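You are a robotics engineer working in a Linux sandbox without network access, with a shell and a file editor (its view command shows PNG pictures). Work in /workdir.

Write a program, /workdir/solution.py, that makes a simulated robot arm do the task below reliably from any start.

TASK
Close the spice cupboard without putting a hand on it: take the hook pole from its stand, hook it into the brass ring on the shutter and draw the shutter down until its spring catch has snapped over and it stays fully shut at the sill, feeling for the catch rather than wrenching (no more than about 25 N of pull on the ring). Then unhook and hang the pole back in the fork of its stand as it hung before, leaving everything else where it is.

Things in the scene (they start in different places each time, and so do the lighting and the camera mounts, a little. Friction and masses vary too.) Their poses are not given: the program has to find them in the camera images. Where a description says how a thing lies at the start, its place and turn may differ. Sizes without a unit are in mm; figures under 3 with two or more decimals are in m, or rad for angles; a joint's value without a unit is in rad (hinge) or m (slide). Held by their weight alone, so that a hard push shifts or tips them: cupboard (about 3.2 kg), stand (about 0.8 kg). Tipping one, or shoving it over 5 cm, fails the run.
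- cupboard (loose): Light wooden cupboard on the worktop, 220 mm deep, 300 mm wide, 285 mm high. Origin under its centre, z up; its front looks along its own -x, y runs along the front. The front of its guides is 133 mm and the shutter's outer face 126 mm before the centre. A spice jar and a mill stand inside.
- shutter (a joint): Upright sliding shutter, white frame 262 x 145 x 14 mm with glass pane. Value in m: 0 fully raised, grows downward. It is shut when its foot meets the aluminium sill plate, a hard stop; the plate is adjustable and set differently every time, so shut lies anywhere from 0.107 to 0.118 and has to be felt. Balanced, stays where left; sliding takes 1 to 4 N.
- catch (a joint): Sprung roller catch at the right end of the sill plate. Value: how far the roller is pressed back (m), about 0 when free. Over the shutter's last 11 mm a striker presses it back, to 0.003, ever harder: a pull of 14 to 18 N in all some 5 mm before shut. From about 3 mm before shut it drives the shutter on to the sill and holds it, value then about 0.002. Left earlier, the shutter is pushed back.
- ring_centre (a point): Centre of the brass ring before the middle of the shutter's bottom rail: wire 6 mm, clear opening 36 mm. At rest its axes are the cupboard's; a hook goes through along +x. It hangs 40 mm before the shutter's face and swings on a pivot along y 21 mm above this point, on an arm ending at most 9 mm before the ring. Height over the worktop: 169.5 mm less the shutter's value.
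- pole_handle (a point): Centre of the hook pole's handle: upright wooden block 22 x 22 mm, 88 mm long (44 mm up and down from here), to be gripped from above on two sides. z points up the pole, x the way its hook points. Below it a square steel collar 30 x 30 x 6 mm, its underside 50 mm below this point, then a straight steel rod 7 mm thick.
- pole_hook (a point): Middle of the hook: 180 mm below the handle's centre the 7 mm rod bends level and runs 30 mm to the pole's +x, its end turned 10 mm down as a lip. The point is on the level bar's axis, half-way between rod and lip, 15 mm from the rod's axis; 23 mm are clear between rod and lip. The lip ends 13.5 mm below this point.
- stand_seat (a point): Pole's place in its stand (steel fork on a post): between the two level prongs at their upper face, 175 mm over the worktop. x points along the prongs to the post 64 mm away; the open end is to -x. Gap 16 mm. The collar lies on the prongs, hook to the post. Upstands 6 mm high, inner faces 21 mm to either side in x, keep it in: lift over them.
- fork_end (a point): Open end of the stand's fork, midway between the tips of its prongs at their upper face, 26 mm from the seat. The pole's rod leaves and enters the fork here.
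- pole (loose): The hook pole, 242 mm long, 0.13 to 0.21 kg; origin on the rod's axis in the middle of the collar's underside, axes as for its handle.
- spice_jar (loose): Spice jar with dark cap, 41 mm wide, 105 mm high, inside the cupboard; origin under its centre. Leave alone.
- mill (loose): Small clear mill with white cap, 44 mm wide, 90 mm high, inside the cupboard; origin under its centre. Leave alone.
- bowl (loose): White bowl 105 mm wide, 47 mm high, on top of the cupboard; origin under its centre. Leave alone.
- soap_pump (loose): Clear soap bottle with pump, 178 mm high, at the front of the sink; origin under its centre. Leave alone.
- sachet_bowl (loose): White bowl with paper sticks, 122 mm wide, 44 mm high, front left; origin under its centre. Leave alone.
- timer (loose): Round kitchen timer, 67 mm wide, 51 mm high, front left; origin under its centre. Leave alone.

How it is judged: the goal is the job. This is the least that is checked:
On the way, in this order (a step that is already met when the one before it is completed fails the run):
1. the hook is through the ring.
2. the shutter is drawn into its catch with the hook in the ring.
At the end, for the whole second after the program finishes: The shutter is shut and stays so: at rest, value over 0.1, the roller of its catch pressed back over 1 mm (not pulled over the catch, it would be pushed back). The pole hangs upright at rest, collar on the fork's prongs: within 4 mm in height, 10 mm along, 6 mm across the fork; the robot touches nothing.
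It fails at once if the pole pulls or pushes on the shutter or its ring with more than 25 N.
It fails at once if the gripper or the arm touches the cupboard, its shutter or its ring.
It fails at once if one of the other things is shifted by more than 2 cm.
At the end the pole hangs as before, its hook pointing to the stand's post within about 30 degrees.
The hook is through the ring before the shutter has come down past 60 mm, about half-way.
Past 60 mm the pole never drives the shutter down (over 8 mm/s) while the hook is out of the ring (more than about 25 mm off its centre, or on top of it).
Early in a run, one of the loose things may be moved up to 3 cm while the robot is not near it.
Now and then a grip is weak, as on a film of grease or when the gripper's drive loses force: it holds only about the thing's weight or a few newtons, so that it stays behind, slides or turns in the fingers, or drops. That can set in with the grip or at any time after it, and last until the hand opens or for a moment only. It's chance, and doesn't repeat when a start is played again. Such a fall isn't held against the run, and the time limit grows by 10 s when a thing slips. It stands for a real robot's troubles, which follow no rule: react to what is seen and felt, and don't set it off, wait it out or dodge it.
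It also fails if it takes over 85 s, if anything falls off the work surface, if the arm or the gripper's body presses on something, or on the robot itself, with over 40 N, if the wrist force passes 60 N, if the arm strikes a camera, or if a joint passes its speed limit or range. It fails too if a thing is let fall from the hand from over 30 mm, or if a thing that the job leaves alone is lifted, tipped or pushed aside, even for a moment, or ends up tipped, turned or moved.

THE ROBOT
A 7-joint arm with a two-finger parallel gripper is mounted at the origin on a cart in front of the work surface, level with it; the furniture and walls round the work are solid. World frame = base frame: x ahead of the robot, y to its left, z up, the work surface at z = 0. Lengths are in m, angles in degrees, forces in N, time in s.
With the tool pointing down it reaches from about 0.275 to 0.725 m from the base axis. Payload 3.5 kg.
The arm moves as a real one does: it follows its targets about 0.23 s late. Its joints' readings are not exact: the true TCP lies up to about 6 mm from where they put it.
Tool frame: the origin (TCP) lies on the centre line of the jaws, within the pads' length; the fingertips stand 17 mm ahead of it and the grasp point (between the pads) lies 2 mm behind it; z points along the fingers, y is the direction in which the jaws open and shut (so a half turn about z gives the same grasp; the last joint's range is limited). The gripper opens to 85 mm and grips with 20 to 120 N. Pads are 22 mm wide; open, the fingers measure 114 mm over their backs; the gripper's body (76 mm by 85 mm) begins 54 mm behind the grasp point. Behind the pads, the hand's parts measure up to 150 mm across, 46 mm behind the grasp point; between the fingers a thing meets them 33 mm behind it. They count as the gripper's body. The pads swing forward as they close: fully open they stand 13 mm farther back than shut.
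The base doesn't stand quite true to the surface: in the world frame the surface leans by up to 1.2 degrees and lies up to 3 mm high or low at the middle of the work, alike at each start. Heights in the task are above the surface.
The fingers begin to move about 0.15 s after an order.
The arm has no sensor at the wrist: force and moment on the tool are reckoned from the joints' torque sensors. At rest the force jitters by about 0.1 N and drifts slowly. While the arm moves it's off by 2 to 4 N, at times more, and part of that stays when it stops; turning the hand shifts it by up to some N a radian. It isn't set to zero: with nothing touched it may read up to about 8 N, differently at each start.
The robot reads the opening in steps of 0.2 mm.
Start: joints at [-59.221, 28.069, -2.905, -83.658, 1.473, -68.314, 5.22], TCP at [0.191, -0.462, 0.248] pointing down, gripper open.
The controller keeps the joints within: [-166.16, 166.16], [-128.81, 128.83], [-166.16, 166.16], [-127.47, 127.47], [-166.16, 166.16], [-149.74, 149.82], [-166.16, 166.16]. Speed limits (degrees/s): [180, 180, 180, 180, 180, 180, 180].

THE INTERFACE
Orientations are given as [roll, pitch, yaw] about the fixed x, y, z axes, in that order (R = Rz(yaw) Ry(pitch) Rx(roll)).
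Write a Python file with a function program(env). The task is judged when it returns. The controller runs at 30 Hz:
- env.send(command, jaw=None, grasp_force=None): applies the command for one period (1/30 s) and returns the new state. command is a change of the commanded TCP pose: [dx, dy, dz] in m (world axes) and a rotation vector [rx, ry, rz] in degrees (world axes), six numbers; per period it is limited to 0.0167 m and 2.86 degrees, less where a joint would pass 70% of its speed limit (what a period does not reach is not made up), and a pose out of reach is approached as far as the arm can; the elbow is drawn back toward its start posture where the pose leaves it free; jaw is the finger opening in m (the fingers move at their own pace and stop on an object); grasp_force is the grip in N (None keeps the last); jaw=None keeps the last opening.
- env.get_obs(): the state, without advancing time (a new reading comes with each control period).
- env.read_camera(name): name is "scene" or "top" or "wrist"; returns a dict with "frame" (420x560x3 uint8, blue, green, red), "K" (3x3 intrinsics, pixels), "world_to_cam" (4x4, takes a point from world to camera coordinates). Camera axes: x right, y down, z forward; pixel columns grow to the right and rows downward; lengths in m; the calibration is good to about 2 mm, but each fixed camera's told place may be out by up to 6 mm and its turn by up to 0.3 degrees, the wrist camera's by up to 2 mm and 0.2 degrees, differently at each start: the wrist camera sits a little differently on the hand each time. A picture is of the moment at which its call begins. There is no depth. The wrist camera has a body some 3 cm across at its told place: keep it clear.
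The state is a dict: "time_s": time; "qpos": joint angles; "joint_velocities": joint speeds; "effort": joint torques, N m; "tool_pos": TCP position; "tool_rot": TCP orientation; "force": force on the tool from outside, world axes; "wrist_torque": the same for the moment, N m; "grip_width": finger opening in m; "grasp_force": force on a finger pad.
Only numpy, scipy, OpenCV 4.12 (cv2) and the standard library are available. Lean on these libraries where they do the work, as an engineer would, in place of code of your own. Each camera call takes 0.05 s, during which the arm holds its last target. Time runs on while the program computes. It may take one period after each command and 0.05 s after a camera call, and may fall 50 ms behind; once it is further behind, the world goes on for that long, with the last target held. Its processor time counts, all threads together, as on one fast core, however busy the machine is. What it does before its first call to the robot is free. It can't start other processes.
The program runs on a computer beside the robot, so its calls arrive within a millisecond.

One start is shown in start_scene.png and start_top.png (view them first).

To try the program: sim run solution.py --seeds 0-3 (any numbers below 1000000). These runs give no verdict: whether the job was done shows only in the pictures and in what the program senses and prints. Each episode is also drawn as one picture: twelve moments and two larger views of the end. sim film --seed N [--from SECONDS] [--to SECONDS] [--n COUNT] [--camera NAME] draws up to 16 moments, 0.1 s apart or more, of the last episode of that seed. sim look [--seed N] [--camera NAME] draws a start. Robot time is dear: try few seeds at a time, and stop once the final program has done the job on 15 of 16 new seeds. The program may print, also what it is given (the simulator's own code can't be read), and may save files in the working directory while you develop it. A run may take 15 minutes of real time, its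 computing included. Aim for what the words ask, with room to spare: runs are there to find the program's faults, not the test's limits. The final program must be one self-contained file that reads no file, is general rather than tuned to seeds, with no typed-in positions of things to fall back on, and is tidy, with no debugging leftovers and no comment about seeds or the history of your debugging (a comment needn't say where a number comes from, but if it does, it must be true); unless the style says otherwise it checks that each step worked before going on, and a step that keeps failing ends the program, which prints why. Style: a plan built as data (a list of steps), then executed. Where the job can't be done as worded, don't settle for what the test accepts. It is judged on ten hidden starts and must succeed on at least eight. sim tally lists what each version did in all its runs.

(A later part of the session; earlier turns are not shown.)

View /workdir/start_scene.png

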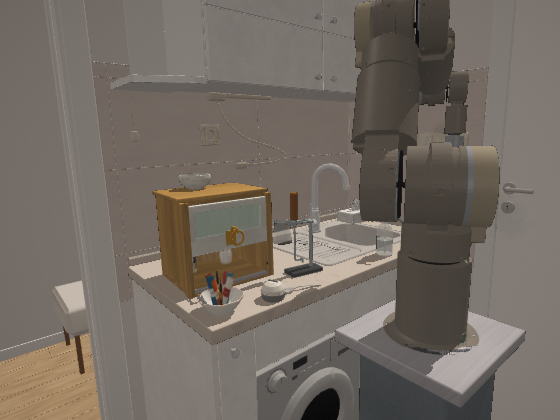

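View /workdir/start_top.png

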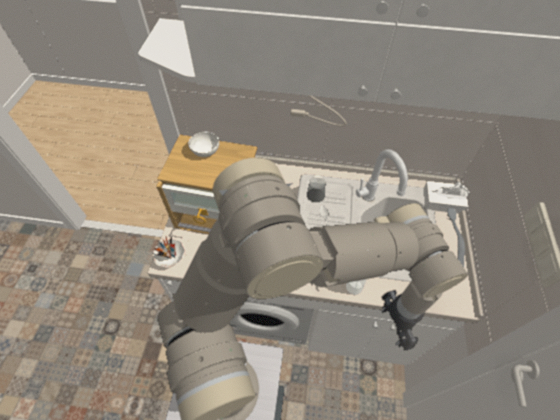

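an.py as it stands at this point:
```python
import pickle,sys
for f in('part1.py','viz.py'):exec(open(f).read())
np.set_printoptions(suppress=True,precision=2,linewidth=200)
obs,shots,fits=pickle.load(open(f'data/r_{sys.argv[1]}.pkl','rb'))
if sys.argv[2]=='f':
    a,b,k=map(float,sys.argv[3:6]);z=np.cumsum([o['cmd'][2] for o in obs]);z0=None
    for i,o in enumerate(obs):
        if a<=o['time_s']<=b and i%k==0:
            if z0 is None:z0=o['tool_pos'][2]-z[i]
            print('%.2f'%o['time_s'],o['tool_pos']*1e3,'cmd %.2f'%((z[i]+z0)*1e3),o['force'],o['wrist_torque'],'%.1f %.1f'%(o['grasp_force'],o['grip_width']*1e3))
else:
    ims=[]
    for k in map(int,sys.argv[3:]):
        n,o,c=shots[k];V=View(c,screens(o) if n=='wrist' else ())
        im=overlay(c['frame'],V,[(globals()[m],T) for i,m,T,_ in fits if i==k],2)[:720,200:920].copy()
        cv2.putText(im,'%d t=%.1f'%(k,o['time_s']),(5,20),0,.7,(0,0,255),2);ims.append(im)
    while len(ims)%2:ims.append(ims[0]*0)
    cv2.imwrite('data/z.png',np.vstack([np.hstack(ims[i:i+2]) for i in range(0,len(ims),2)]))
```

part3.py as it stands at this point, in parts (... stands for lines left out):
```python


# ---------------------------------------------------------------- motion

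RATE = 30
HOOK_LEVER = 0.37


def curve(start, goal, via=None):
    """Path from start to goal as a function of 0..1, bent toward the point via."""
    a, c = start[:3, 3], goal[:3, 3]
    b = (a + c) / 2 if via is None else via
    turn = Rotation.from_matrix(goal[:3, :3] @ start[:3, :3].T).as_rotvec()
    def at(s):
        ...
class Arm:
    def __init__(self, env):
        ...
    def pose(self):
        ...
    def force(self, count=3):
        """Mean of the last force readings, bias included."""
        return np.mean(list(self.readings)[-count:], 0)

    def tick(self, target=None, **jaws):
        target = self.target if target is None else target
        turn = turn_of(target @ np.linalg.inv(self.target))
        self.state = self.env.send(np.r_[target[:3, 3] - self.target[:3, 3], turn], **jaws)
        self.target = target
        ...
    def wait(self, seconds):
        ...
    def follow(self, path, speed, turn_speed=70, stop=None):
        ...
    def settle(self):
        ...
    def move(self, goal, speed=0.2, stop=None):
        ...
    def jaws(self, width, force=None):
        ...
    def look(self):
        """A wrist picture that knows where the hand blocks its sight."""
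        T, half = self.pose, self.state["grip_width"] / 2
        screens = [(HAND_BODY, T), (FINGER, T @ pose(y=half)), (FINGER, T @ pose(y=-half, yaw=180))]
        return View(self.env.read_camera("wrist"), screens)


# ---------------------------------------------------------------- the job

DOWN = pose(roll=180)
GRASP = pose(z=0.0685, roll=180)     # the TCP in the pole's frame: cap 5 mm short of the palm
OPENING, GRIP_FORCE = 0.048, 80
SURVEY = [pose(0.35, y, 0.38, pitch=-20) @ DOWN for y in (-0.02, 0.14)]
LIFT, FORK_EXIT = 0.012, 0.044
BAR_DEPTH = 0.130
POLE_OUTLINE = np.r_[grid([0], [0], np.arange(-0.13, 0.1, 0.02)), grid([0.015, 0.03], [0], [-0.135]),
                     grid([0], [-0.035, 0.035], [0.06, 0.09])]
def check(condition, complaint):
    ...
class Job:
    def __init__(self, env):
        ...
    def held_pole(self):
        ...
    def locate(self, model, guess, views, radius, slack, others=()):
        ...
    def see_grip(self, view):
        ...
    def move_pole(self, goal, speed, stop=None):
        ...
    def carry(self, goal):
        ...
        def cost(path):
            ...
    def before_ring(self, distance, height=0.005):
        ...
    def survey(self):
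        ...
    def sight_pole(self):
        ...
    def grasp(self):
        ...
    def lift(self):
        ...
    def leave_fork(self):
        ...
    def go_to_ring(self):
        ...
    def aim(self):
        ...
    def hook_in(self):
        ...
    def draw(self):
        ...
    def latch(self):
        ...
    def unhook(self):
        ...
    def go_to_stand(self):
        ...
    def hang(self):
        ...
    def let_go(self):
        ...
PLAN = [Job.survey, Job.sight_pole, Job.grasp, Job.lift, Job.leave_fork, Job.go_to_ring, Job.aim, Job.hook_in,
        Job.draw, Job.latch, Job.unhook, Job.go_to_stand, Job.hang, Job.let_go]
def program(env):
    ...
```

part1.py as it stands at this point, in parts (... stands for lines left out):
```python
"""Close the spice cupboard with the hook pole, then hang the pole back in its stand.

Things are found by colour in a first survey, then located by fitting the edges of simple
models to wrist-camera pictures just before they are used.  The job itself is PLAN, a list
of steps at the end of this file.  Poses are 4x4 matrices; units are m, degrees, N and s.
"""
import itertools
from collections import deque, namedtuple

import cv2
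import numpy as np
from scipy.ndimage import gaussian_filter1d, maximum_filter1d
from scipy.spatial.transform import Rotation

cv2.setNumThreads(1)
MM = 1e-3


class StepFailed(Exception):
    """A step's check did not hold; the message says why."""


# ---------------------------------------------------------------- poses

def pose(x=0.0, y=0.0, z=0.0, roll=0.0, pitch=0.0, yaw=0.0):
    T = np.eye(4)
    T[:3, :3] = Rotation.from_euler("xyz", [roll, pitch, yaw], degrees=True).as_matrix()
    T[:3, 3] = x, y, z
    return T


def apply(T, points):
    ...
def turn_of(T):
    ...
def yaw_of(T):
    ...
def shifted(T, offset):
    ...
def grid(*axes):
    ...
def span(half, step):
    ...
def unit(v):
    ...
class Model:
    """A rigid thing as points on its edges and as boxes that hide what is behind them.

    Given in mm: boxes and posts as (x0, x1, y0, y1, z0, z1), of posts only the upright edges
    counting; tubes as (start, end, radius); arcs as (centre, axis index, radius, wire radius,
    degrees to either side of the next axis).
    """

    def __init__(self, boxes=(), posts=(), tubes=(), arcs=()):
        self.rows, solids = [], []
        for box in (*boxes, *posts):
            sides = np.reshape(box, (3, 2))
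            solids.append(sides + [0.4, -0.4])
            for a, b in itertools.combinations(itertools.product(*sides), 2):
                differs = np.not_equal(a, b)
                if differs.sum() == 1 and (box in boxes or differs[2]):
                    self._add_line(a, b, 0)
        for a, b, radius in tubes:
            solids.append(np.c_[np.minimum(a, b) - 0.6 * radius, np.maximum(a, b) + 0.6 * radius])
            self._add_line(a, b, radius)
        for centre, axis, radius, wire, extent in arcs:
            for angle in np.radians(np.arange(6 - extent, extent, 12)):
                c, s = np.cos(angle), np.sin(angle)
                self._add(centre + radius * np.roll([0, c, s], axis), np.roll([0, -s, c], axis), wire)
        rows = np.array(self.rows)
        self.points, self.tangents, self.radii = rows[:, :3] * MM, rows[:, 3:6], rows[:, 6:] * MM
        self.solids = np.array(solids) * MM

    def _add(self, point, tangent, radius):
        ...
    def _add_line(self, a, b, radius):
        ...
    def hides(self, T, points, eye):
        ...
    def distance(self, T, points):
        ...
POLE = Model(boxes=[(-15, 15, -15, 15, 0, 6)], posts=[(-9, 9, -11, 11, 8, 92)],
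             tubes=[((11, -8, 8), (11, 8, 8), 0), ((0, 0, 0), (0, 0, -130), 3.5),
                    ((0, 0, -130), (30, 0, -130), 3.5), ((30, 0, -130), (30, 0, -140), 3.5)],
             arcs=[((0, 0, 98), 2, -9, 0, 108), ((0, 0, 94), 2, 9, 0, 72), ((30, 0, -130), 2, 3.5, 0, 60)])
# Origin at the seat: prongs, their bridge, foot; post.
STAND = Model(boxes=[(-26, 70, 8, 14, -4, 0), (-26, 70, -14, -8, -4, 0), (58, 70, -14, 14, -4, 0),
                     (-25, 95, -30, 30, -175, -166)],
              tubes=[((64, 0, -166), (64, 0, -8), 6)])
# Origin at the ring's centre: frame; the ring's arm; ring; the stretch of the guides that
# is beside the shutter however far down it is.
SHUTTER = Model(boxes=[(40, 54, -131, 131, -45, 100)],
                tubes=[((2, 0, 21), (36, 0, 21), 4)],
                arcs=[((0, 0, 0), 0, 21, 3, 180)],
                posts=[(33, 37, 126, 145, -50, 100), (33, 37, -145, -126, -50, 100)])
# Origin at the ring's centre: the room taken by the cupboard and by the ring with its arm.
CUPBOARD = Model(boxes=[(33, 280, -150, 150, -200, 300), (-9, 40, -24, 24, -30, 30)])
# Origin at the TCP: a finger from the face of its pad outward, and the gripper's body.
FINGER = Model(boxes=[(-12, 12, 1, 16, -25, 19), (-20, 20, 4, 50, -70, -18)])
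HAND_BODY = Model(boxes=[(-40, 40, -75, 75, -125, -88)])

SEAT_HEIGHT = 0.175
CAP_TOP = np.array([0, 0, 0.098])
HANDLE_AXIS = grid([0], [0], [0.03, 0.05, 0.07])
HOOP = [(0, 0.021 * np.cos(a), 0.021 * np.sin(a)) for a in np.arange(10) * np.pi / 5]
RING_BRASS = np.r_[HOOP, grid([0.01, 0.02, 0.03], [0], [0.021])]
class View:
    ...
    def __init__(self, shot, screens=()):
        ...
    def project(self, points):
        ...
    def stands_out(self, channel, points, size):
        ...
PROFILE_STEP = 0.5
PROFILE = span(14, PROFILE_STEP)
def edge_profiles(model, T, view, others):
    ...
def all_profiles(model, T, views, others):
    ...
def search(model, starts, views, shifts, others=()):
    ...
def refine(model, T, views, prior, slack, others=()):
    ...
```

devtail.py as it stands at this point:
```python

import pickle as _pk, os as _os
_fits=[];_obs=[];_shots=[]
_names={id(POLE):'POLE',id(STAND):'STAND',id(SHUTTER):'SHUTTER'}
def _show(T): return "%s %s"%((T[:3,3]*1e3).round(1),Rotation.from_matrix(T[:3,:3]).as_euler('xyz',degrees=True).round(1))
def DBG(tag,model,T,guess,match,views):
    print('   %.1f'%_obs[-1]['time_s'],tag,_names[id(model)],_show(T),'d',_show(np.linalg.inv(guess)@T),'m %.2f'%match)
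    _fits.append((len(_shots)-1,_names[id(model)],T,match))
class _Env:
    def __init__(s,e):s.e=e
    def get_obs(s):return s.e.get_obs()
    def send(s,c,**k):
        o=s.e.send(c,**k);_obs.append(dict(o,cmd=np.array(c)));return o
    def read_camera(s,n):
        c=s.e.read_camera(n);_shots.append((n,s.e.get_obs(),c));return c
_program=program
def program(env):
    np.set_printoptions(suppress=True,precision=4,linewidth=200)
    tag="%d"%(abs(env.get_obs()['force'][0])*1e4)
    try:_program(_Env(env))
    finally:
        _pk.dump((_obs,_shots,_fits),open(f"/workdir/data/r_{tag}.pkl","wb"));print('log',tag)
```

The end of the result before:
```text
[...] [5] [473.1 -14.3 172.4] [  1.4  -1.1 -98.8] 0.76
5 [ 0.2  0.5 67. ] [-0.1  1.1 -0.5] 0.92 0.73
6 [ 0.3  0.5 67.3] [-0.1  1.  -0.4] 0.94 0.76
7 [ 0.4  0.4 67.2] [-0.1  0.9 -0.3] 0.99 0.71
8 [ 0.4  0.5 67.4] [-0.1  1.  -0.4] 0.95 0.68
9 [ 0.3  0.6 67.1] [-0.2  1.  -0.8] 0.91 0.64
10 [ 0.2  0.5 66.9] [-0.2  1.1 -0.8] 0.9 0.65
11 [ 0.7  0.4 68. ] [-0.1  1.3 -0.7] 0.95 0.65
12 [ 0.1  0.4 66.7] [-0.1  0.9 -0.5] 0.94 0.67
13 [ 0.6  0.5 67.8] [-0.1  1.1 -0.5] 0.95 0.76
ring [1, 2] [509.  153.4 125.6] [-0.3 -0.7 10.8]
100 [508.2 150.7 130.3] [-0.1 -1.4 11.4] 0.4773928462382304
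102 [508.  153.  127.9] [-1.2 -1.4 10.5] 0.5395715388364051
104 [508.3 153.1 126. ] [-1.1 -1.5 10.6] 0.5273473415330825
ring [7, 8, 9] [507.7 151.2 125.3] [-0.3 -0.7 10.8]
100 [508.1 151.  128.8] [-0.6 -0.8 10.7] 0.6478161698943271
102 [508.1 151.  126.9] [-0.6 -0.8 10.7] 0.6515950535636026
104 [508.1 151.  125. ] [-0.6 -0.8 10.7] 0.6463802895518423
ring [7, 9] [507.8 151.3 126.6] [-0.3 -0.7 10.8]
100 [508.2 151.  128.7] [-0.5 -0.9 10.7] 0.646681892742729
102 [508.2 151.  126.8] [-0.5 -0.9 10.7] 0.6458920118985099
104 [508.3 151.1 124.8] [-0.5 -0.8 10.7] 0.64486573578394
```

```bash
cd /workdir; cat >> t2.py <<'E'
ims=[]
for k in(7,12,4):
    T=[T for i,m,T,_ in fits if m=='POLE' and i<=k][-1]
    if k==12:
        o=shots[k][1];T=pose(*o['tool_pos'],*o['tool_rot'])@np.linalg.inv(pose(z=.067,roll=180))
    T0=T;T=search(POLE,[T@pose(z=.07)@pose(pitch=p)@pose(z=-.07) for p in span(3,.5)],[V[k]],grid(span(0.004, 0.001), span(0.002, 0.001), span(0.006, 0.002)));T,q=refine(POLE,T,[V[k]],T,[3,2,4,.5,2,1]);print(show(np.linalg.inv(T0)@T))
    ims.append(overlay(shots[k][2]['frame'],V[k],[(POLE,T)],6)[840:2100,1320:1860])
cv2.imwrite('data/z.png',np.hstack(ims))
E
python3 t2.py | tail -3
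```

View /workdir/data/z.png

```text
[ 0.8 -0.1  2.1] [-0.1 -1.   0.4]
[ 0.6 -0.2 -1.3] [ 0.1 -1.1  0.5]
[-0.3 -0.  -4.9] [-0.  -1.3  0.3]
```

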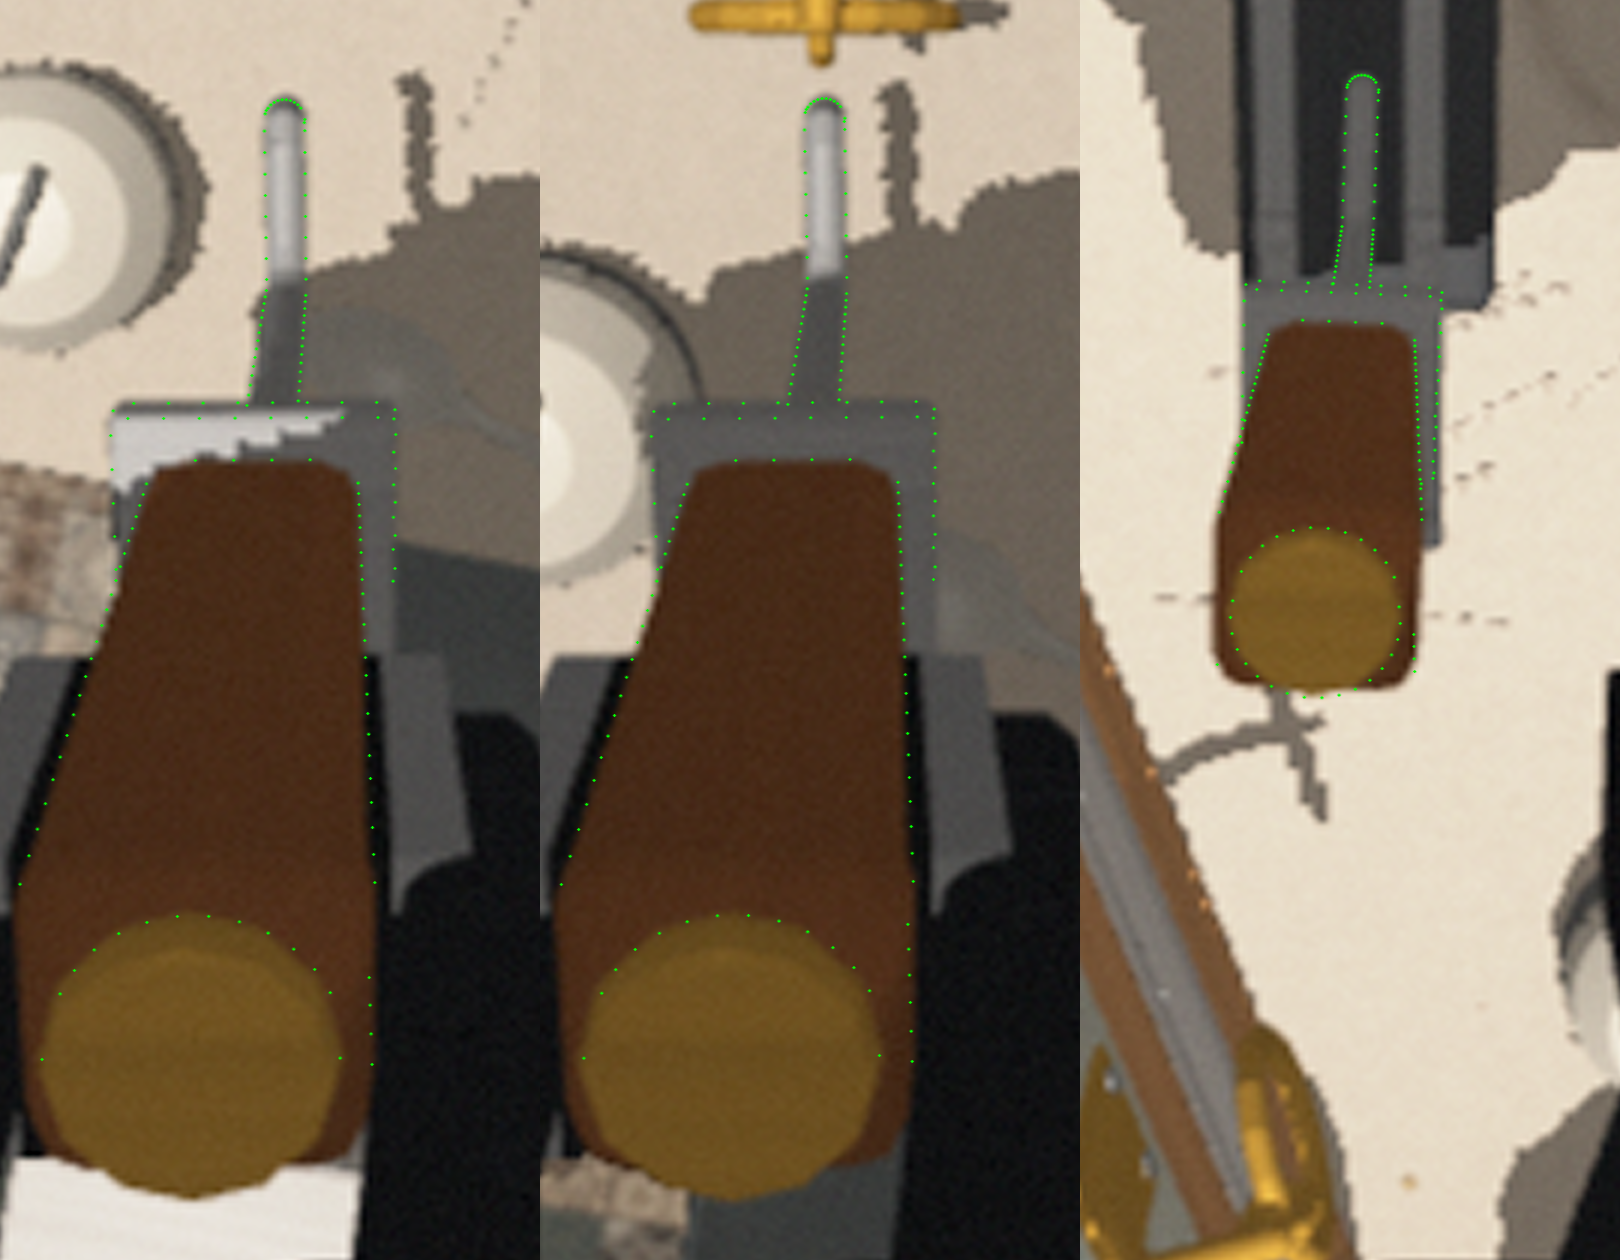

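```bash
cd /workdir; sed -i 's/(-40, 40, -75, 75, -125, -88)/(-40, 35, -75, 75, -125, -88)/; s/-131, 131, -45, 100)/-131, 131, -43, 102)/; s/from collections import deque, namedtuple/from collections import Counter, deque, namedtuple/' part1.py
python3 - <<'E'
s=open('part3.py').read()
s=s[:s.index('# ---------------------------------------------------------------- the job')].replace("HOOK_LEVER = 0.37\n","")
s=s.replace('''        return np.mean(list(self.readings)[-count:], 0)
''','''        return np.mean(list(self.readings)[-count:], 0)

    def bump(self, limit):
        """A test for the force having changed by more than limit from what it is now."""
        start = self.force(5)
        return lambda: np.linalg.norm(self.force() - start) > limit
''')
open('part3.py','w').write(s)
E
cat > part4.py <<'E'
# ---------------------------------------------------------------- the job

SURVEY = [pose(0.35, y, 0.38, pitch=-20) @ pose(roll=180) for y in (-0.02, 0.14)]
GOOD_MATCH = 0.65

GRASP = pose(z=0.068, roll=180)     # the TCP in the pole's frame: the cap is 5 mm from the palm
OPENING = 0.048                     # keeps the fingers narrow beside the cupboard
GRIP_FORCE, FIRM_GRIP_FORCE = 70, 120
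HOVER = 0.085
LIFTED = pose(z=0.022)              # the pole in the seat's frame: over the upstands,
OUTSIDE = pose(x=-0.044) @ LIFTED   # and clear of the fork
POLE_OUTLINE = np.r_[grid([0], [0], np.arange(-0.13, 0.1, 0.02)), grid([0.015, 0.03], [0], [-0.135]),
                     grid([0], [-0.035, 0.035], [0.06, 0.09])]      # rod, hook and fingers

BAR_DEPTH = 0.130                   # the hook's bar under the pole's origin
FAR, NEAR, HOOKED = 0.085, 0.052, 0.018     # the rod before the ring
THREADING, BEARING = 0.005, -0.0145         # the bar over the ring's centre
RING_RAISED = 0.1695                # the ring's height when the shutter's value is 0
BEFORE_CATCH = 0.090                # shutter value safely short of the catch
CATCH_PULL, PULL_LIMIT = 7, 20


def check(condition, complaint):
    if not condition:
        raise StepFailed(complaint)


def offset(frame, T):
    """Where T lies in the given frame."""
    return apply(np.linalg.inv(frame), T[:3, 3])


def locate(model, guess, views, radius, slack, others=()):
    """Pose of a thing that stands within radius of the guess."""
    starts = [guess @ pose(x, y) for x, y in grid(*[span(radius, 0.015)] * 2)]
    T = search(model, starts, views, grid(*[span(0.008, 0.002)] * 2, [0]), others)
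    T, match = refine(model, T, views, guess, slack, others)
    DBG('locate', model, T, guess, match, views)
    check(match > GOOD_MATCH, f"the {model.name} is not seen where it was expected")
    return T


class Job:
    """What is known of the scene, and the actions that the plan is made of."""

    def __init__(self, env):
        self.env, self.arm = env, Arm(env)
        self.ring = self.seat = self.pole = None    # poses in the world
        self.grip = None                            # the held pole in the tool's frame
        self.rest_force = None                      # force reading with no pull on the ring
        self.ring_at_catch = None
        self.shut = False

    # -- the pole in the hand

    def held_pole(self):
        return self.arm.pose @ self.grip

    def pole_gone(self):
        return self.arm.state["grip_width"] < 0.016

    def see_grip(self):
        """Find the pole between the fingers, tightening them if it has slipped; returns the picture."""
        if self.pole_gone():
            raise PoleLost("the pole is not in the hand")
        view, tool = self.arm.look(), self.arm.pose
        starts = [tool @ pose(z=z, pitch=pitch) @ np.linalg.inv(GRASP)
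                  for pitch in span(21, 3) for z in (0, 0.012, 0.024, 0.036)]
        shifts = grid(span(0.006, 0.001), span(0.002, 0.001), span(0.006, 0.002))
        T = search(POLE, starts, [view], shifts)
        T, match = refine(POLE, T, [view], T, [3, 2, 4, 0.5, 2, 1])
        DBG('grip', POLE, T, self.held_pole(), match, [view])
        check(match > GOOD_MATCH, "the pole is not seen between the fingers")
        bar = [0, 0, -BAR_DEPTH]
        slip = np.linalg.norm(apply(T, bar) - apply(self.held_pole(), bar))
        if slip > 0.004:
            print(f"the pole has moved {slip / MM:.0f} mm in the fingers")
            self.arm.tick(grasp_force=FIRM_GRIP_FORCE)
        self.grip = np.linalg.inv(tool) @ T
        return view

    def see_ring(self, views, radius=0, height_slack=3):
        slack = [30, 30, height_slack, 0.5, 0.5, 4]
        self.ring = locate(SHUTTER, self.ring, views, radius, slack, [(POLE, self.held_pole())])

    def see_stand(self, view):
        self.seat = locate(STAND, self.seat, [view], 0.015, [10, 10, 1, 0.5, 0.5, 3],
                           [(POLE, self.held_pole())])

    def move_pole(self, goal, speed, stop=None):
        arrived = self.arm.move(goal @ np.linalg.inv(self.grip), speed,
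                                lambda: self.pole_gone() or (stop and stop()))
        if self.pole_gone():
            raise PoleLost("the pole has left the hand")
        return arrived

    def carry(self, goal):
        """Take the pole to the goal on a curve that keeps off the stand and the cupboard."""
        start, to_tool = self.arm.target @ self.grip, np.linalg.inv(self.grip)

        def cost(path):
            points = np.array([apply(path(s), POLE_OUTLINE) for s in np.linspace(0, 1, 16)])
            gap = np.minimum(STAND.distance(self.seat, points), CUPBOARD.distance(self.ring, points))
            length = np.linalg.norm(np.diff(points[:, 0], axis=0), axis=1).sum()
            return length + 3 * np.mean(np.exp(-gap.min(1) / 0.01))

        middle = (start[:3, 3] + goal[:3, 3]) / 2
        bends = grid(span(0.08, 0.02), span(0.04, 0.04), [0])
        path = min((curve(start, goal, middle + bend) for bend in bends), key=cost)
        self.arm.follow(lambda s: path(s) @ to_tool, 0.12, 60, self.pole_gone)
        self.arm.settle()

    def creep_down(self, frame, speed, distance, stop):
        """Go down the frame's axis until stop(); returns whether that came within the distance."""
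        for _ in range(round(distance / speed * RATE)):
            if self.pole_gone():
                raise PoleLost("the pole has left the hand")
            if stop():
                return True
            self.arm.tick(shifted(self.arm.target, -frame[:3, 2] * speed / RATE))
        return False

    # -- the hook and the ring

    def at_ring(self, distance, height=THREADING):
        """The pole with its rod that far before the ring, its bar that high over the centre."""
        return self.ring @ pose(x=-distance, z=height + BAR_DEPTH)

    def pull(self):
        return self.arm.force(2)[2] - self.rest_force[2]

    def shutter_value(self):
        return RING_RAISED - (offset(self.seat, self.ring)[2] + SEAT_HEIGHT)

    def see_drawn_ring(self):
        """Look for the ring where the hook has drawn it; returns how far the bar is from bearing."""
        view = self.see_grip()
        drawn = offset(self.at_ring(HOOKED, BEARING), self.held_pole())[2]
        before, self.ring = self.ring, self.ring @ pose(z=min(drawn, 0))
        try:
            self.see_ring([view], height_slack=8)
        except StepFailed:
            self.ring = before
            raise
        return offset(self.at_ring(HOOKED, BEARING), self.held_pole())

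    # -- actions

    def survey(self):
        arm = self.arm
        over = np.r_[arm.target[:2, 3], SURVEY[0][2, 3] + 0.05]
        arm.follow(curve(arm.target, SURVEY[0], over), 0.25)
        arm.settle()
        views, overview = [arm.look()], View(self.env.read_camera("scene"))
        arm.move(SURVEY[1])
        views.append(arm.look())
        self.ring = locate(SHUTTER, find_ring(views, overview), views, 0, [20, 20, 20, 1, 1, 10])
        seat = find_stand(views, overview)
        self.seat = locate(STAND, seat, views, 0, [20, 20, 3, 1, 1, 10], [(POLE, seat)])

    def sight_pole(self):
        self.arm.tick(jaw=OPENING)
        views = []
        for x, y in ((-0.03, -0.04), (0, 0)):
            self.arm.move(self.seat @ pose(x, y, HOVER) @ GRASP)
            views.append(self.arm.look())
        self.seat = locate(STAND, self.seat, views, 0.03, [30, 30, 3, 1, 1, 10])
        self.see_hanging_pole(views)

    def see_hanging_pole(self, views):
        turned = [self.seat @ pose(yaw=yaw) for yaw in span(24, 6)]
        stand = [(STAND, self.seat)]
        rough = search(POLE, turned, views, grid(*[span(0.008, 0.002)] * 2, [0]), stand)
        self.pole = locate(POLE, rough, views, 0, [5, 4, 1, 1, 1, 8], stand)

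    def grasp(self):
        arm = self.arm
        arm.follow(curve(arm.target, self.pole @ pose(z=0.05) @ GRASP), 0.1)
        check(arm.move(self.pole @ GRASP, 0.06, arm.bump(10)), "the fingers struck something")
        arm.jaws(0, GRIP_FORCE)
        check(0.018 < arm.state["grip_width"] < 0.025, "the handle is not square between the pads")
        self.grip = np.linalg.inv(GRASP)
        self.see_grip()

    def lift(self):
        self.move_pole(self.seat @ LIFTED, 0.04)
        self.see_grip()
        check(abs(offset(self.seat @ LIFTED, self.held_pole())[2]) < 0.004,
              "the pole has stayed behind")

    def leave_fork(self):
        self.move_pole(self.seat @ OUTSIDE, 0.06)

    def aim_at_ring(self):
        self.carry(self.at_ring(FAR))
        views = [self.see_grip()]
        self.see_ring(views, radius=0.03)
        for _ in range(3):
            self.move_pole(self.at_ring(NEAR), 0.06)
            self.see_ring(views + [self.see_grip()])
            if np.abs(offset(self.at_ring(NEAR), self.held_pole())).max() < 0.003:
                return
        raise StepFailed("the hook does not stay in line with the ring")

    def hook_in(self):
        check(self.move_pole(self.at_ring(HOOKED), 0.04, self.arm.bump(6)), "the hook struck something")
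        self.see_grip()
        miss = offset(self.at_ring(HOOKED), self.held_pole())
        check(abs(miss[0]) < 0.005 and -0.022 < miss[2] < 0.006, "the hook is not through the ring")
        self.move_pole(self.at_ring(HOOKED, BEARING + 0.006), 0.03)
        self.rest_force = self.arm.force(10)

    def draw_down(self):
        travel = BEFORE_CATCH - self.shutter_value()
        if travel > 0:
            self.move_pole(self.at_ring(HOOKED, BEARING - travel), 0.025, lambda: self.pull() > 10)
            miss = self.see_drawn_ring()
            DBG('miss', miss, self.shutter_value())
            check(np.abs(miss).max() < 0.008, "the shutter has not followed the hook")

    def meet_catch(self):
        check(self.creep_down(self.ring, 0.006, 0.045, lambda: self.pull() > CATCH_PULL),
              "the catch was not felt")
        self.arm.wait(0.3)
        miss = self.see_drawn_ring()
        DBG('miss', miss, self.shutter_value(), self.pull())
        self.ring_at_catch = self.ring

    def pull_over_catch(self):
        """Feel the pull rise to its crest, fall away at the snap, and rise again on the sill."""
        pulls = []

        def done():
            pulls.append(self.pull())
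            crest = int(np.argmax(pulls))
            snapped = min(pulls[crest:]) < pulls[crest] - 6
            return pulls[-1] > (min(pulls[crest:]) + 3 if snapped else PULL_LIMIT)

        check(self.creep_down(self.ring, 0.003, 0.025, done), "the sill was not felt")
        DBG('crest', max(pulls), len(pulls))

    def ease_off(self):
        bearing = self.held_pole()
        self.move_pole(shifted(bearing, self.ring[:3, 2] * (THREADING - BEARING)), 0.04)
        self.ring = self.ring @ pose(z=offset(self.at_ring(HOOKED, BEARING), bearing)[2])
        self.see_ring([self.see_grip()], height_slack=8)
        gained = -offset(self.ring_at_catch, self.ring)[2]
        DBG('gained', gained, self.shutter_value())
        check(gained > 0.0045 and self.shutter_value() > 0.1, "the shutter has not stayed shut")
        self.shut = True

    def unhook(self):
        for _ in range(3):
            if np.abs(offset(self.at_ring(HOOKED), self.held_pole())).max() < 0.004:
                break
            self.move_pole(self.at_ring(HOOKED), 0.03)
            self.see_grip()
        else:
            raise StepFailed("the hook does not rise off the ring")
        check(self.move_pole(self.at_ring(NEAR), 0.04, self.arm.bump(6)), "the hook is caught")
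        self.see_grip()
        check(offset(self.ring, self.held_pole() @ pose(z=-BAR_DEPTH))[0] < -0.044, "the hook is still in the ring")
        self.move_pole(self.at_ring(NEAR + 0.004, 0.05), 0.08)

    def aim_at_fork(self):
        self.carry(self.seat @ OUTSIDE)
        for _ in range(3):
            self.see_stand(self.see_grip())
            miss = np.abs(offset(self.seat @ OUTSIDE, self.held_pole()))
            if miss[1] < 0.002 and miss.max() < 0.005:
                return
            self.move_pole(self.seat @ OUTSIDE, 0.04)
        raise StepFailed("the rod does not stay in line with the fork")

    def enter_fork(self):
        check(self.move_pole(self.seat @ LIFTED, 0.05, self.arm.bump(6)), "the pole struck the stand")
        self.see_stand(self.see_grip())
        check(np.abs(offset(self.seat, self.held_pole())[:2]).max() < 0.005, "the pole is not over its seat")

    def set_down(self):
        arm = self.arm
        self.move_pole(self.seat @ pose(z=0.005), 0.03)
        rest = arm.force(5)[2]
        self.creep_down(self.seat, 0.004, 0.010, lambda: arm.force(2)[2] - rest > 3)
        arm.tick(shifted(arm.target, [0, 0, 0.0005]))
        DBG('touch', offset(self.seat, self.held_pole()))

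    def let_go(self):
        self.arm.jaws(OPENING)
        self.grip = None
        self.arm.move(shifted(self.arm.target, [0, 0, HOVER]), 0.12)

    def check_hanging(self):
        views = [self.arm.look()]
        self.seat = locate(STAND, self.seat, views, 0, [10, 10, 1, 0.5, 0.5, 3], [(POLE, self.seat)])
        self.see_hanging_pole(views)
        miss = np.linalg.inv(self.seat) @ self.pole
        check((np.abs(miss[:3, 3]) < [0.008, 0.005, 0.004]).all() and np.linalg.norm(turn_of(miss)) < 15,
              "the pole does not hang squarely in the fork")


# ---------------------------------------------------------------- the plan

Step = namedtuple("Step", "action retry_from undo closing", defaults=((), False))
PLAN = [
    Step(Job.survey, retry_from=Job.survey),
    Step(Job.sight_pole, retry_from=Job.survey),
    Step(Job.grasp, retry_from=Job.sight_pole, undo=[Job.let_go]),
    Step(Job.lift, retry_from=Job.sight_pole, undo=[Job.set_down, Job.let_go]),
    Step(Job.leave_fork, retry_from=Job.leave_fork),
    Step(Job.aim_at_ring, retry_from=Job.aim_at_ring, closing=True),
    Step(Job.hook_in, retry_from=Job.aim_at_ring, undo=[Job.unhook], closing=True),
    Step(Job.draw_down, retry_from=Job.aim_at_ring, undo=[Job.unhook], closing=True),
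    Step(Job.meet_catch, retry_from=Job.aim_at_ring, undo=[Job.unhook], closing=True),
    Step(Job.pull_over_catch, retry_from=Job.ease_off, closing=True),
    Step(Job.ease_off, retry_from=Job.hook_in, closing=True),
    Step(Job.unhook, retry_from=Job.unhook),
    Step(Job.aim_at_fork, retry_from=Job.aim_at_fork),
    Step(Job.enter_fork, retry_from=Job.aim_at_fork, undo=[Job.leave_fork]),
    Step(Job.set_down, retry_from=Job.set_down),
    Step(Job.let_go, retry_from=Job.let_go),
    Step(Job.check_hanging, retry_from=Job.sight_pole),
]
MAX_TRIES = 3


def program(env):
    job, failures = Job(env), Counter()
    order = [step.action for step in PLAN]
    index = 0
    while index < len(PLAN):
        step = PLAN[index]
        name = step.action.__name__
        print('%.2f' % env.get_obs()['time_s'], name)
        try:
            if not (step.closing and job.shut):
                step.action(job)
            index += 1
        except PoleLost as why:
            print("LOST", why)
            job.let_go()
            job.arm.look(); env.read_camera('scene'); env.read_camera('top')
            return
        except StepFailed as why:
            failures[name] += 1
            print(f"{name}: {why}")
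            if failures[name] == MAX_TRIES:
                print(f"giving up: {name} failed {MAX_TRIES} times")
                return
            for action in step.undo:
                action(job)
            index = order.index(step.retry_from)
    print("done: the shutter is shut and the pole hangs in its stand")
E
python3 - <<'E'
s=open('part1.py').read()
s=s.replace('''the message says why."""
''','''the message says why."""


class PoleLost(StepFailed):
    """The pole has dropped out of the hand."""
''')
s=s.replace("def __init__(self, boxes=(), posts=(), tubes=(), arcs=()):\n        self.rows, solids = [], []","def __init__(self, name, boxes=(), posts=(), tubes=(), arcs=()):\n        self.name, self.rows, solids = name, [], []")
for k,n in dict(POLE='pole',STAND='stand',SHUTTER='shutter',CUPBOARD='cupboard',FINGER='finger',HAND_BODY='hand').items():
    s=s.replace(f"\n{k} = Model(",f'\n{k} = Model("{n}", ')
open('part1.py','w').write(s)
s=open('devtail.py').read()
s=s.replace("def DBG(tag,model,T,guess,match,views):\n","def DBG(tag,*a):\n    if tag not in('locate','grip'):\n        print('      ',tag,*[np.round(x,4) for x in a]);return\n    model,T,guess,match,views=a\n")
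s=s.replace("""tag="%d"%(abs(env.get_obs()['force'][0])*1e4)""","""tag="%d"%(abs(env.get_obs()['force'][0])*1e4);tag+='_%d'%len([f for f in _os.listdir('/workdir/data') if f.startswith('r_'+tag)])""")
open('devtail.py','w').write(s)
E
cat part1.py part2.py part3.py part4.py devtail.py > dev.py; sim run dev.py --seeds 1-4
```

```text
seed 1: ran (49.97 s, 3.1 s of it while the program computed)
  peaks (forces smoothed over 0.04 s; joint_speed as a share of its limit): {'wrist_N': 10.84, 'joint_speed': 0.3}
  printed:
    0.00 survey
       5.2 locate SHUTTER [484.1  79.7 120. ] [-0.4 -1.2 -0.8] d [0.1 2.7 4. ] [-0.4 -1.2 -0.8] m 0.80
       5.2 locate STAND [423.8 -64.6 170.9] [  0.7   0.1 -95.8] d [ 0.2 -0.7 -4.1] [0.7 0.1 0.2] m 0.90
    6.04 sight_pole
       9.8 locate STAND [428.6 -64.3 173.4] [  0.9  -0.1 -96.6] d [-0.8  4.7  2.4] [ 0.2 -0.2 -0.7] m 0.83
       9.8 locate POLE [427.3 -63.8 173.5] [  1.2  -0.1 -94.8] d [-0.3  0.6  0.1] [0.3 0.  1.7] m 0.86
    10.10 grasp
       12.7 grip POLE [428.8 -62.8 170. ] [  0.9  -0.9 -95. ] d [-1.7  1.5 -3.5] [-0.3 -0.8 -0.1] m 0.91
    12.86 lift
       14.1 grip POLE [428.1 -64.1 194.8] [  0.9   0.  -96.5] d [-0.1  0.1  0.1] [0.1 0.1 0.1] m 0.88
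    14.25 leave_fork
    15.82 aim_at_ring
       18.3 grip POLE [397.1  81.2 253.1] [-0.5 -1.8 -1. ] d [ 0.7 -0.  -0.1] [-0.1 -0.5 -0.2] m 0.96
       18.3 locate SHUTTER [484.2  80.2 119.6] [-0.6 -1.1 -0.9] d [ 0.1  0.4 -0.5] [-0.2  0.1 -0.1] m 0.86
       20.0 grip POLE [429.4  82.4 253.2] [-0.5 -1.2 -1. ] d [-0.1  0.  -0.3] [ 0.  -0.1 -0.1] m 0.96
       20.0 locate SHUTTER [483.9  80.  119.9] [-0.6 -1.  -0.8] d [-0.3 -0.1  0.4] [-0.1  0.1  0. ] m 0.78
    20.19 hook_in
       21.9 grip POLE [464.   81.3 254.6] [-0.7 -1.2 -0.4] d [ 0.2  0.  -0. ] [ 0.  -0.2  0.4] m 0.94
    23.06 draw_down
       25.5 grip POLE [464.6  81.2 193.4] [-0.6 -1.1 -0.8] d [0. 0. 0.] [ 0.  -0.   0.1] m 0.91
       25.5 locate SHUTTER [484.8  79.   82.4] [-0.7 -1.1 -0.8] d [ 0.3 -0.6  4.1] [-0.  -0.1  0. ] m 0.93
           miss [-0.0001  0.0005 -0.0041] 0.0859
    25.67 meet_catch
       29.6 grip POLE [465.7  80.9 171.7] [-0.6 -1.3 -0.8] d [ 0.1  0.  -0.2] [ 0.  -0.2 -0.1] m 0.91
       29.6 locate SHUTTER [485.3  78.7  61.2] [-0.7 -1.2 -0.8] d [ 0.  -0.1  4.6] [-0. -0.  0.] m 0.95
           miss [ 0.0006  0.0006 -0.0046] 0.1071 8.7771
    29.85 pull_over_catch
           crest 11.4069 89
    32.78 ease_off
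       33.9 grip POLE [464.7  81.1 181.4] [-0.7 -1.4 -1. ] d [-0.1 -0.1 -0.6] [-0.1 -0.2 -0.2] m 0.95
       33.9 locate SHUTTER [485.6  78.6  52.1] [-0.7 -1.2 -0.7] d [ 0.1 -0.   4.2] [-0.  -0.1  0. ] m 0.87
           gained 0.0092 0.1163
    34.12 unhook
       34.8 grip POLE [464.7  80.4 187.1] [-0.7 -1.  -0.6] d [-0.1 -0.   0.5] [0.  0.3 0.2] m 0.93
       36.5 grip POLE [430.8  80.9 186.5] [-0.7 -1.  -1.1] d [-0.1 -0.   0.5] [-0.   0.3 -0.4] m 0.96
    37.98 aim_at_fork
       40.5 grip POLE [433.7 -19.4 195.8] [  1.    0.4 -96.3] d [-0.6  0.   0.1] [0.1 0.5 0.2] m 0.92
       40.5 locate STAND [428.1 -64.8 173.6] [  0.8  -0.1 -96.4] d [ 0.5 -0.5  0.2] [-0.1 -0.   0.2] m 0.92
    40.80 enter_fork
       42.3 grip POLE [427.6 -64.7 195.7] [  0.7  -0.1 -96.5] d [ 0.1 -0.   0.2] [-0.1  0.  -0.2] m 0.89
       42.3 locate STAND [428.1 -64.7 173.7] [  0.9  -0.1 -96.4] d [-0.1  0.1  0.1] [ 0.1 -0.  -0. ] m 0.95
    42.56 set_down
           touch [ 0.0003  0.0002 -0.0034]
    46.46 let_go
    48.52 check_hanging
       48.5 locate STAND [428.5 -64.5 173.8] [  0.8  -0.1 -96.6] d [-0.2  0.4  0.1] [-0.1  0.1 -0.2] m 0.97
       48.5 locate POLE [428.9 -65.6 173.6] [  1.1  -0.7 -96.2] d [-1.   0.4 -0.2] [ 0.3 -0.6  0.4] m 0.89
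    done: the shutter is shut and the pole hangs in its stand
    log 858_0
seed 2: ran (22.85 s, 1.95 s of it while the program computed)
  peaks (forces smoothed over 0.04 s; joint_speed as a share of its limit): {'wrist_N': 8.57, 'joint_speed': 0.25}
  printed:
    0.00 survey
       5.2 locate SHUTTER [479.1 223.8 147.3] [ -0.   -1.3 -11. ] d [-1.8  0.3  7.3] [-0.  -1.3  1. ] m 0.81
       5.2 locate STAND [502.3   9.4 171.5] [  0.7  -0.5 -82.5] d [-0.8 -2.  -3.5] [ 0.7 -0.5  1.5] m 0.92
    5.97 sight_pole
       9.7 locate STAND [503.2  12.1 174.6] [  0.7  -0.3 -82.5] d [-2.5  1.3  3. ] [-0.   0.2  0. ] m 0.83
       9.7 locate POLE [504.   11.8 174.1] [  0.8  -0.8 -81.9] d [ 0.3  0.8 -0.5] [ 0.1 -0.4  0.6] m 0.91
    10.03 grasp
       12.7 grip POLE [503.7  12.6 170.1] [  0.8  -1.5 -81.4] d [ 0.1  0.  -3.8] [-0.  -0.8  0.5] m 0.96
    the pole has moved 4 mm in the fingers
    12.88 lift
       14.1 grip POLE [502.7  12.3 195.6] [  0.7  -0.4 -82.6] d [-0.1  0.  -0.5] [-0.  -0.  -0.1] m 0.95
    14.32 leave_fork
    15.68 aim_at_ring
       18.5 grip POLE [391.9 241.8 280.2] [ -0.    0.4 -10.9] d [-1.  -0.2 -0.1] [-0.   1.6  0.1] m 0.92
    the pole has moved 5 mm in the fingers
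       18.8 locate SHUTTER [467.2 190.9 147.4] [ -0.2  -1.8 -11.1] d [ -5.4 -34.5   0.2] [-0.2 -0.5 -0.1] m 0.49
    aim_at_ring: the shutter is not seen where it was expected
    18.81 aim_at_ring
       19.9 grip POLE [392.8 240.5 281.1] [  0.   -1.1 -11. ] d [0.1 0.  0.7] [ 0.   0.2 -0. ] m 0.93
       19.9 locate SHUTTER [465.5 190.2 148.2] [ -0.3  -1.6 -11. ] d [ -6.9 -35.6   1.1] [-0.3 -0.3 -0. ] m 0.49
    aim_at_ring: the shutter is not seen where it was expected
    20.23 aim_at_ring
       21.2 grip POLE [392.3 240.9 279.2] [  0.   -1.3 -10.9] d [-0.3 -0.  -0.9] [ 0.  -0.1  0.1] m 0.94
       21.2 locate SHUTTER [465.9 189.2 143.9] [ -0.2  -1.5 -11.1] d [ -6.4 -36.4  -3.2] [-0.2 -0.2 -0.1] m 0.49
    aim_at_ring: the shutter is not seen where it was expected
    giving up: aim_at_ring failed 3 times
    log 2164_0
seed 3: ran (48.79 s, 2.98 s of it while the program computed)
  peaks (forces smoothed over 0.04 s; joint_speed as a share of its limit): {'wrist_N': 11.18, 'joint_speed': 0.29}
  printed:
    0.00 survey
       5.2 locate SHUTTER [519.8 160.9 151.4] [-0.6 -1.5 -4.2] d [-2.1  3.8  4.4] [-0.6 -1.5 -1.2] m 0.74
       5.2 locate STAND [462.7 -15.  169.2] [   0.6    0.3 -105.7] d [ 1.3  3.8 -5.8] [ 0.6  0.3 -3.7] m 0.96
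    6.09 sight_pole
       9.9 locate STAND [463.9 -13.7 173.6] [   1.2    0.2 -105.8] d [-1.6  0.9  4.4] [ 0.6 -0.2 -0.1] m 0.81
       9.9 locate POLE [462.4 -13.4 173.6] [   1.3   -0.5 -102. ] d [ 0.   0.5 -0. ] [ 0.1 -0.6 -2.2] m 0.93
    10.22 grasp
       12.8 grip POLE [462.7 -12.7 170.6] [   1.2   -1.1 -101.6] d [-1.6  0.2 -2.9] [-0.1 -0.6  0.5] m 0.98
    12.95 lift
       14.2 grip POLE [463.2 -13.6 194.8] [   1.2    0.1 -105.9] d [-0.   0.  -0.2] [-0.  -0.1 -0.1] m 0.96
    14.35 leave_fork
    15.72 aim_at_ring
       18.2 grip POLE [431.7 168.9 284.4] [-0.7 -1.4 -4.2] d [-0.1 -0.   0.3] [-0.   0.1 -0. ] m 0.95
       18.2 locate SHUTTER [520.  160.7 149.9] [-0.5 -1.1 -4.2] d [ 0.1 -0.2 -1.5] [ 0.1  0.4 -0. ] m 0.84
       19.9 grip POLE [465.6 165.9 283.7] [-0.5 -1.2 -4.1] d [ 0.   0.  -0.2] [-0.  -0.1  0.1] m 0.96
       19.9 locate SHUTTER [519.7 160.7 150. ] [-0.4 -1.  -4.2] d [-0.3 -0.   0.2] [0.1 0.2 0. ] m 0.79
    20.09 hook_in
       21.7 grip POLE [500.3 162.3 284.6] [-0.4 -1.3 -3.8] d [ 0.4  0.  -0.2] [ 0.1 -0.3  0.4] m 0.91
    22.85 draw_down
       26.4 grip POLE [500.8 162.3 194. ] [-0.4 -0.8 -4.2] d [-0.2  0.   0.1] [ 0.   0.2 -0. ] m 0.91
       26.4 locate SHUTTER [520.8 159.3  82.4] [-0.4 -0.9 -4.2] d [ 0.1 -0.9  3.6] [-0.  0. -0.] m 0.84
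           miss [-0.0003  0.0008 -0.0036] 0.0864
    26.67 meet_catch
       29.5 grip POLE [501.6 162.2 179.5] [-0.3 -0.9 -4.3] d [ 0.  -0.   0.1] [-0.   0.  -0.1] m 0.91
       29.5 locate SHUTTER [521.3 159.1  68. ] [-0.4 -1.1 -4.2] d [ 0.2 -0.1  3.7] [-0.  -0.2 -0. ] m 0.85
           miss [ 0.0003  0.0009 -0.0036] 0.1007 9.2943
    29.72 pull_over_catch
           crest 12.861 91
    32.72 ease_off
       33.9 grip POLE [501.1 162.2 189.3] [-0.4 -1.  -4.4] d [ 0.2 -0.  -0.3] [-0.  -0.2 -0.1] m 0.91
       33.9 locate SHUTTER [521.9 159.1  58.4] [-0.4 -1.4 -4.2] d [0.5 0.1 2.9] [-0.  -0.3  0. ] m 0.82
           gained 0.0096 0.1104
    34.06 unhook
       35.5 grip POLE [467.  164.  192.5] [-0.4 -1.1 -4.4] d [-0.3  0.   0.2] [-0.   0.3 -0.2] m 0.96
    36.99 aim_at_fork
       39.7 grip POLE [475.6  28.8 196.1] [   1.2    0.1 -105.7] d [ 0.  -0.  -0.1] [-0.  -0.1  0.1] m 0.95
       39.7 locate STAND [463.2 -14.2 173.6] [   1.1    0.2 -105.8] d [ 0.7 -0.5 -0. ] [-0.1  0.  -0. ] m 0.93
    39.90 enter_fork
       41.4 grip POLE [462.6 -14.4 196. ] [   1.2    0.2 -105.7] d [ 0.2 -0.   0.6] [0.  0.1 0. ] m 0.97
       41.4 locate STAND [463.5 -13.9 173.6] [   1.2    0.  -105.7] d [-0.4  0.1 -0. ] [ 0.  -0.2  0.1] m 0.96
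    41.67 set_down
           touch [ 0.0003  0.0002 -0.0024]
    45.30 let_go
    47.37 check_hanging
       47.4 locate STAND [463.8 -13.6 173.6] [   1.2    0.  -105.7] d [-0.4  0.2 -0. ] [ 0. -0.  0.] m 0.94
       47.4 locate POLE [464.2 -14.7 173. ] [   1.4   -0.4 -106.4] d [ 1.   0.7 -0.6] [ 0.2 -0.5 -0.7] m 0.98
    done: the shutter is shut and the pole hangs in its stand
    log 20379_0
seed 4: ran (50.79 s, 2.99 s of it while the program computed)
  peaks (forces smoothed over 0.04 s; joint_speed as a share of its limit): {'wrist_N': 11.11, 'joint_speed': 0.32}
  printed:
    0.00 survey
       5.2 locate SHUTTER [551.8 169.7 135.7] [-0.1 -1.3 -6. ] d [ 1.2 -0.2 -0.3] [-0.1 -1.3 -0. ] m 0.80
       5.2 locate STAND [455.7  53.2 167.7] [  0.8  -0.  -99.8] d [ 0.9 -1.9 -7.3] [ 0.8 -0.   2.2] m 0.96
    5.99 sight_pole
       9.6 locate STAND [455.5  53.6 170.6] [  1.    0.2 -99.6] d [-0.4 -0.2  3. ] [0.2 0.2 0.2] m 0.79
       9.6 locate POLE [456.5  51.4 171.1] [  1.2  -0.4 -98.9] d [ 0.1 -0.6  0.4] [ 0.2 -0.5  0.8] m 0.88
    9.88 grasp
       13.2 grip POLE [457.4  52.4 166.6] [  1.1  -0.7 -98.5] d [-0.6  0.3 -4.4] [-0.1 -0.3  0.3] m 0.95
    the pole has moved 4 mm in the fingers
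    13.41 lift
       14.6 grip POLE [455.2  53.6 192.2] [  1.    0.1 -99.9] d [ 0.   0.  -0.2] [-0.  -0.  -0.3] m 0.95
    14.84 leave_fork
    16.34 aim_at_ring
       18.9 grip POLE [464.6 178.9 268.6] [-0.2 -1.7 -6. ] d [ 0.4 -0.  -0.2] [-0.1 -0.4  0. ] m 0.96
       18.9 locate SHUTTER [550.1 171.  135.8] [-0.3 -1.1 -6.7] d [-1.8  1.2  0.1] [-0.2  0.2 -0.7] m 0.84
       20.3 grip POLE [496.5 177.  270.3] [-0.3 -1.1 -6.6] d [ 0.1 -0.   0.3] [-0.   0.   0.1] m 0.99
       20.3 locate SHUTTER [549.9 170.9 136.2] [-0.4 -1.1 -6.7] d [-0.2 -0.2  0.4] [-0.1  0.   0. ] m 0.78
    20.54 hook_in
       22.2 grip POLE [529.9 174.2 270.1] [-0.4 -1.5 -6.8] d [ 0.2  0.  -0.6] [-0.  -0.4 -0.1] m 0.95
    23.34 draw_down
       26.5 grip POLE [531.1 173.3 191.7] [-0.4 -1.3 -6.3] d [ 0.1 -0.1 -0.2] [ 0.  -0.2  0.5] m 0.94
       26.5 locate SHUTTER [550.7 169.4  81. ] [-0.3 -1.1 -6.7] d [-0.1 -1.   4.4] [ 0. -0.  0.] m 0.90
           miss [ 0.0002  0.0009 -0.0044] 0.0858
    26.68 meet_catch
       30.9 grip POLE [532.1 173.1 168.6] [-0.4 -1.3 -6.4] d [-0.1  0.  -0.1] [-0.   0.1 -0.1] m 0.93
       30.9 locate SHUTTER [551.4 169.1  58.3] [-0.4 -1.3 -6.7] d [ 0.3 -0.   4.8] [-0.  -0.2 -0. ] m 0.90
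           miss [ 0.0009  0.001  -0.0047] 0.1085 7.6776
    31.16 pull_over_catch
           crest 10.1674 80
    33.79 ease_off
       34.9 grip POLE [531.3 173.4 179.7] [-0.4 -1.2 -6.8] d [0.2 0.  0.2] [ 0.  -0.  -0.4] m 0.96
       34.9 locate SHUTTER [551.5 169.2  50. ] [-0.4 -1.3 -6.7] d [-0.1  0.1  4.4] [-0. -0.  0.] m 0.83
           gained 0.0083 0.1168
    35.13 unhook
       35.8 grip POLE [530.7 172.5 184.7] [-0.4 -1.2 -6.3] d [-0.1 -0.   0.1] [0.  0.1 0.4] m 0.94
       37.5 grip POLE [496.9 176.5 184.4] [-0.3 -1.  -6.9] d [-0.2  0.   0.5] [ 0.   0.3 -0.2] m 0.98
    38.99 aim_at_fork
       41.5 grip POLE [462.6  97.5 192.9] [  1.    0.5 -99.8] d [-0.5  0.  -0.1] [ 0.   0.3 -0.2] m 0.98
       41.5 locate STAND [455.3  53.4 170.8] [  1.    0.  -99.7] d [ 0.3 -0.2  0.2] [-0.1 -0.1 -0. ] m 0.96
    41.73 enter_fork
       43.3 grip POLE [455.   53.6 192.7] [  1.    0.1 -99.6] d [-0.1  0.  -0. ] [ 0.   0.1 -0. ] m 0.97
       43.3 locate STAND [455.3  53.2 170.7] [  1.    0.1 -99.5] d [ 0.2  0.  -0.1] [0.  0.  0.1] m 0.96
    43.49 set_down
           touch [ 0.0002  0.0001 -0.004 ]
    47.29 let_go
    49.36 check_hanging
       49.4 locate STAND [455.6  53.4 170.9] [  1.    0.1 -99.7] d [-0.2  0.3  0.1] [-0.   0.  -0.1] m 0.98
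       49.4 locate POLE [455.7  52.4 170.7] [   1.5   -0.5 -100.7] d [-1.   0.3 -0.2] [ 0.5 -0.6 -1.1] m 0.93
    done: the shutter is shut and the pole hangs in its stand
    log 59403_0
seed 1 drawn, picture: /workdir/pics/film_8_1.png
seed 2 drawn, picture: /workdir/pics/film_8_2.png
seed 3 drawn, picture: /workdir/pics/film_8_3.png
seed 4 drawn, picture: /workdir/pics/film_8_4.png
4 run
```

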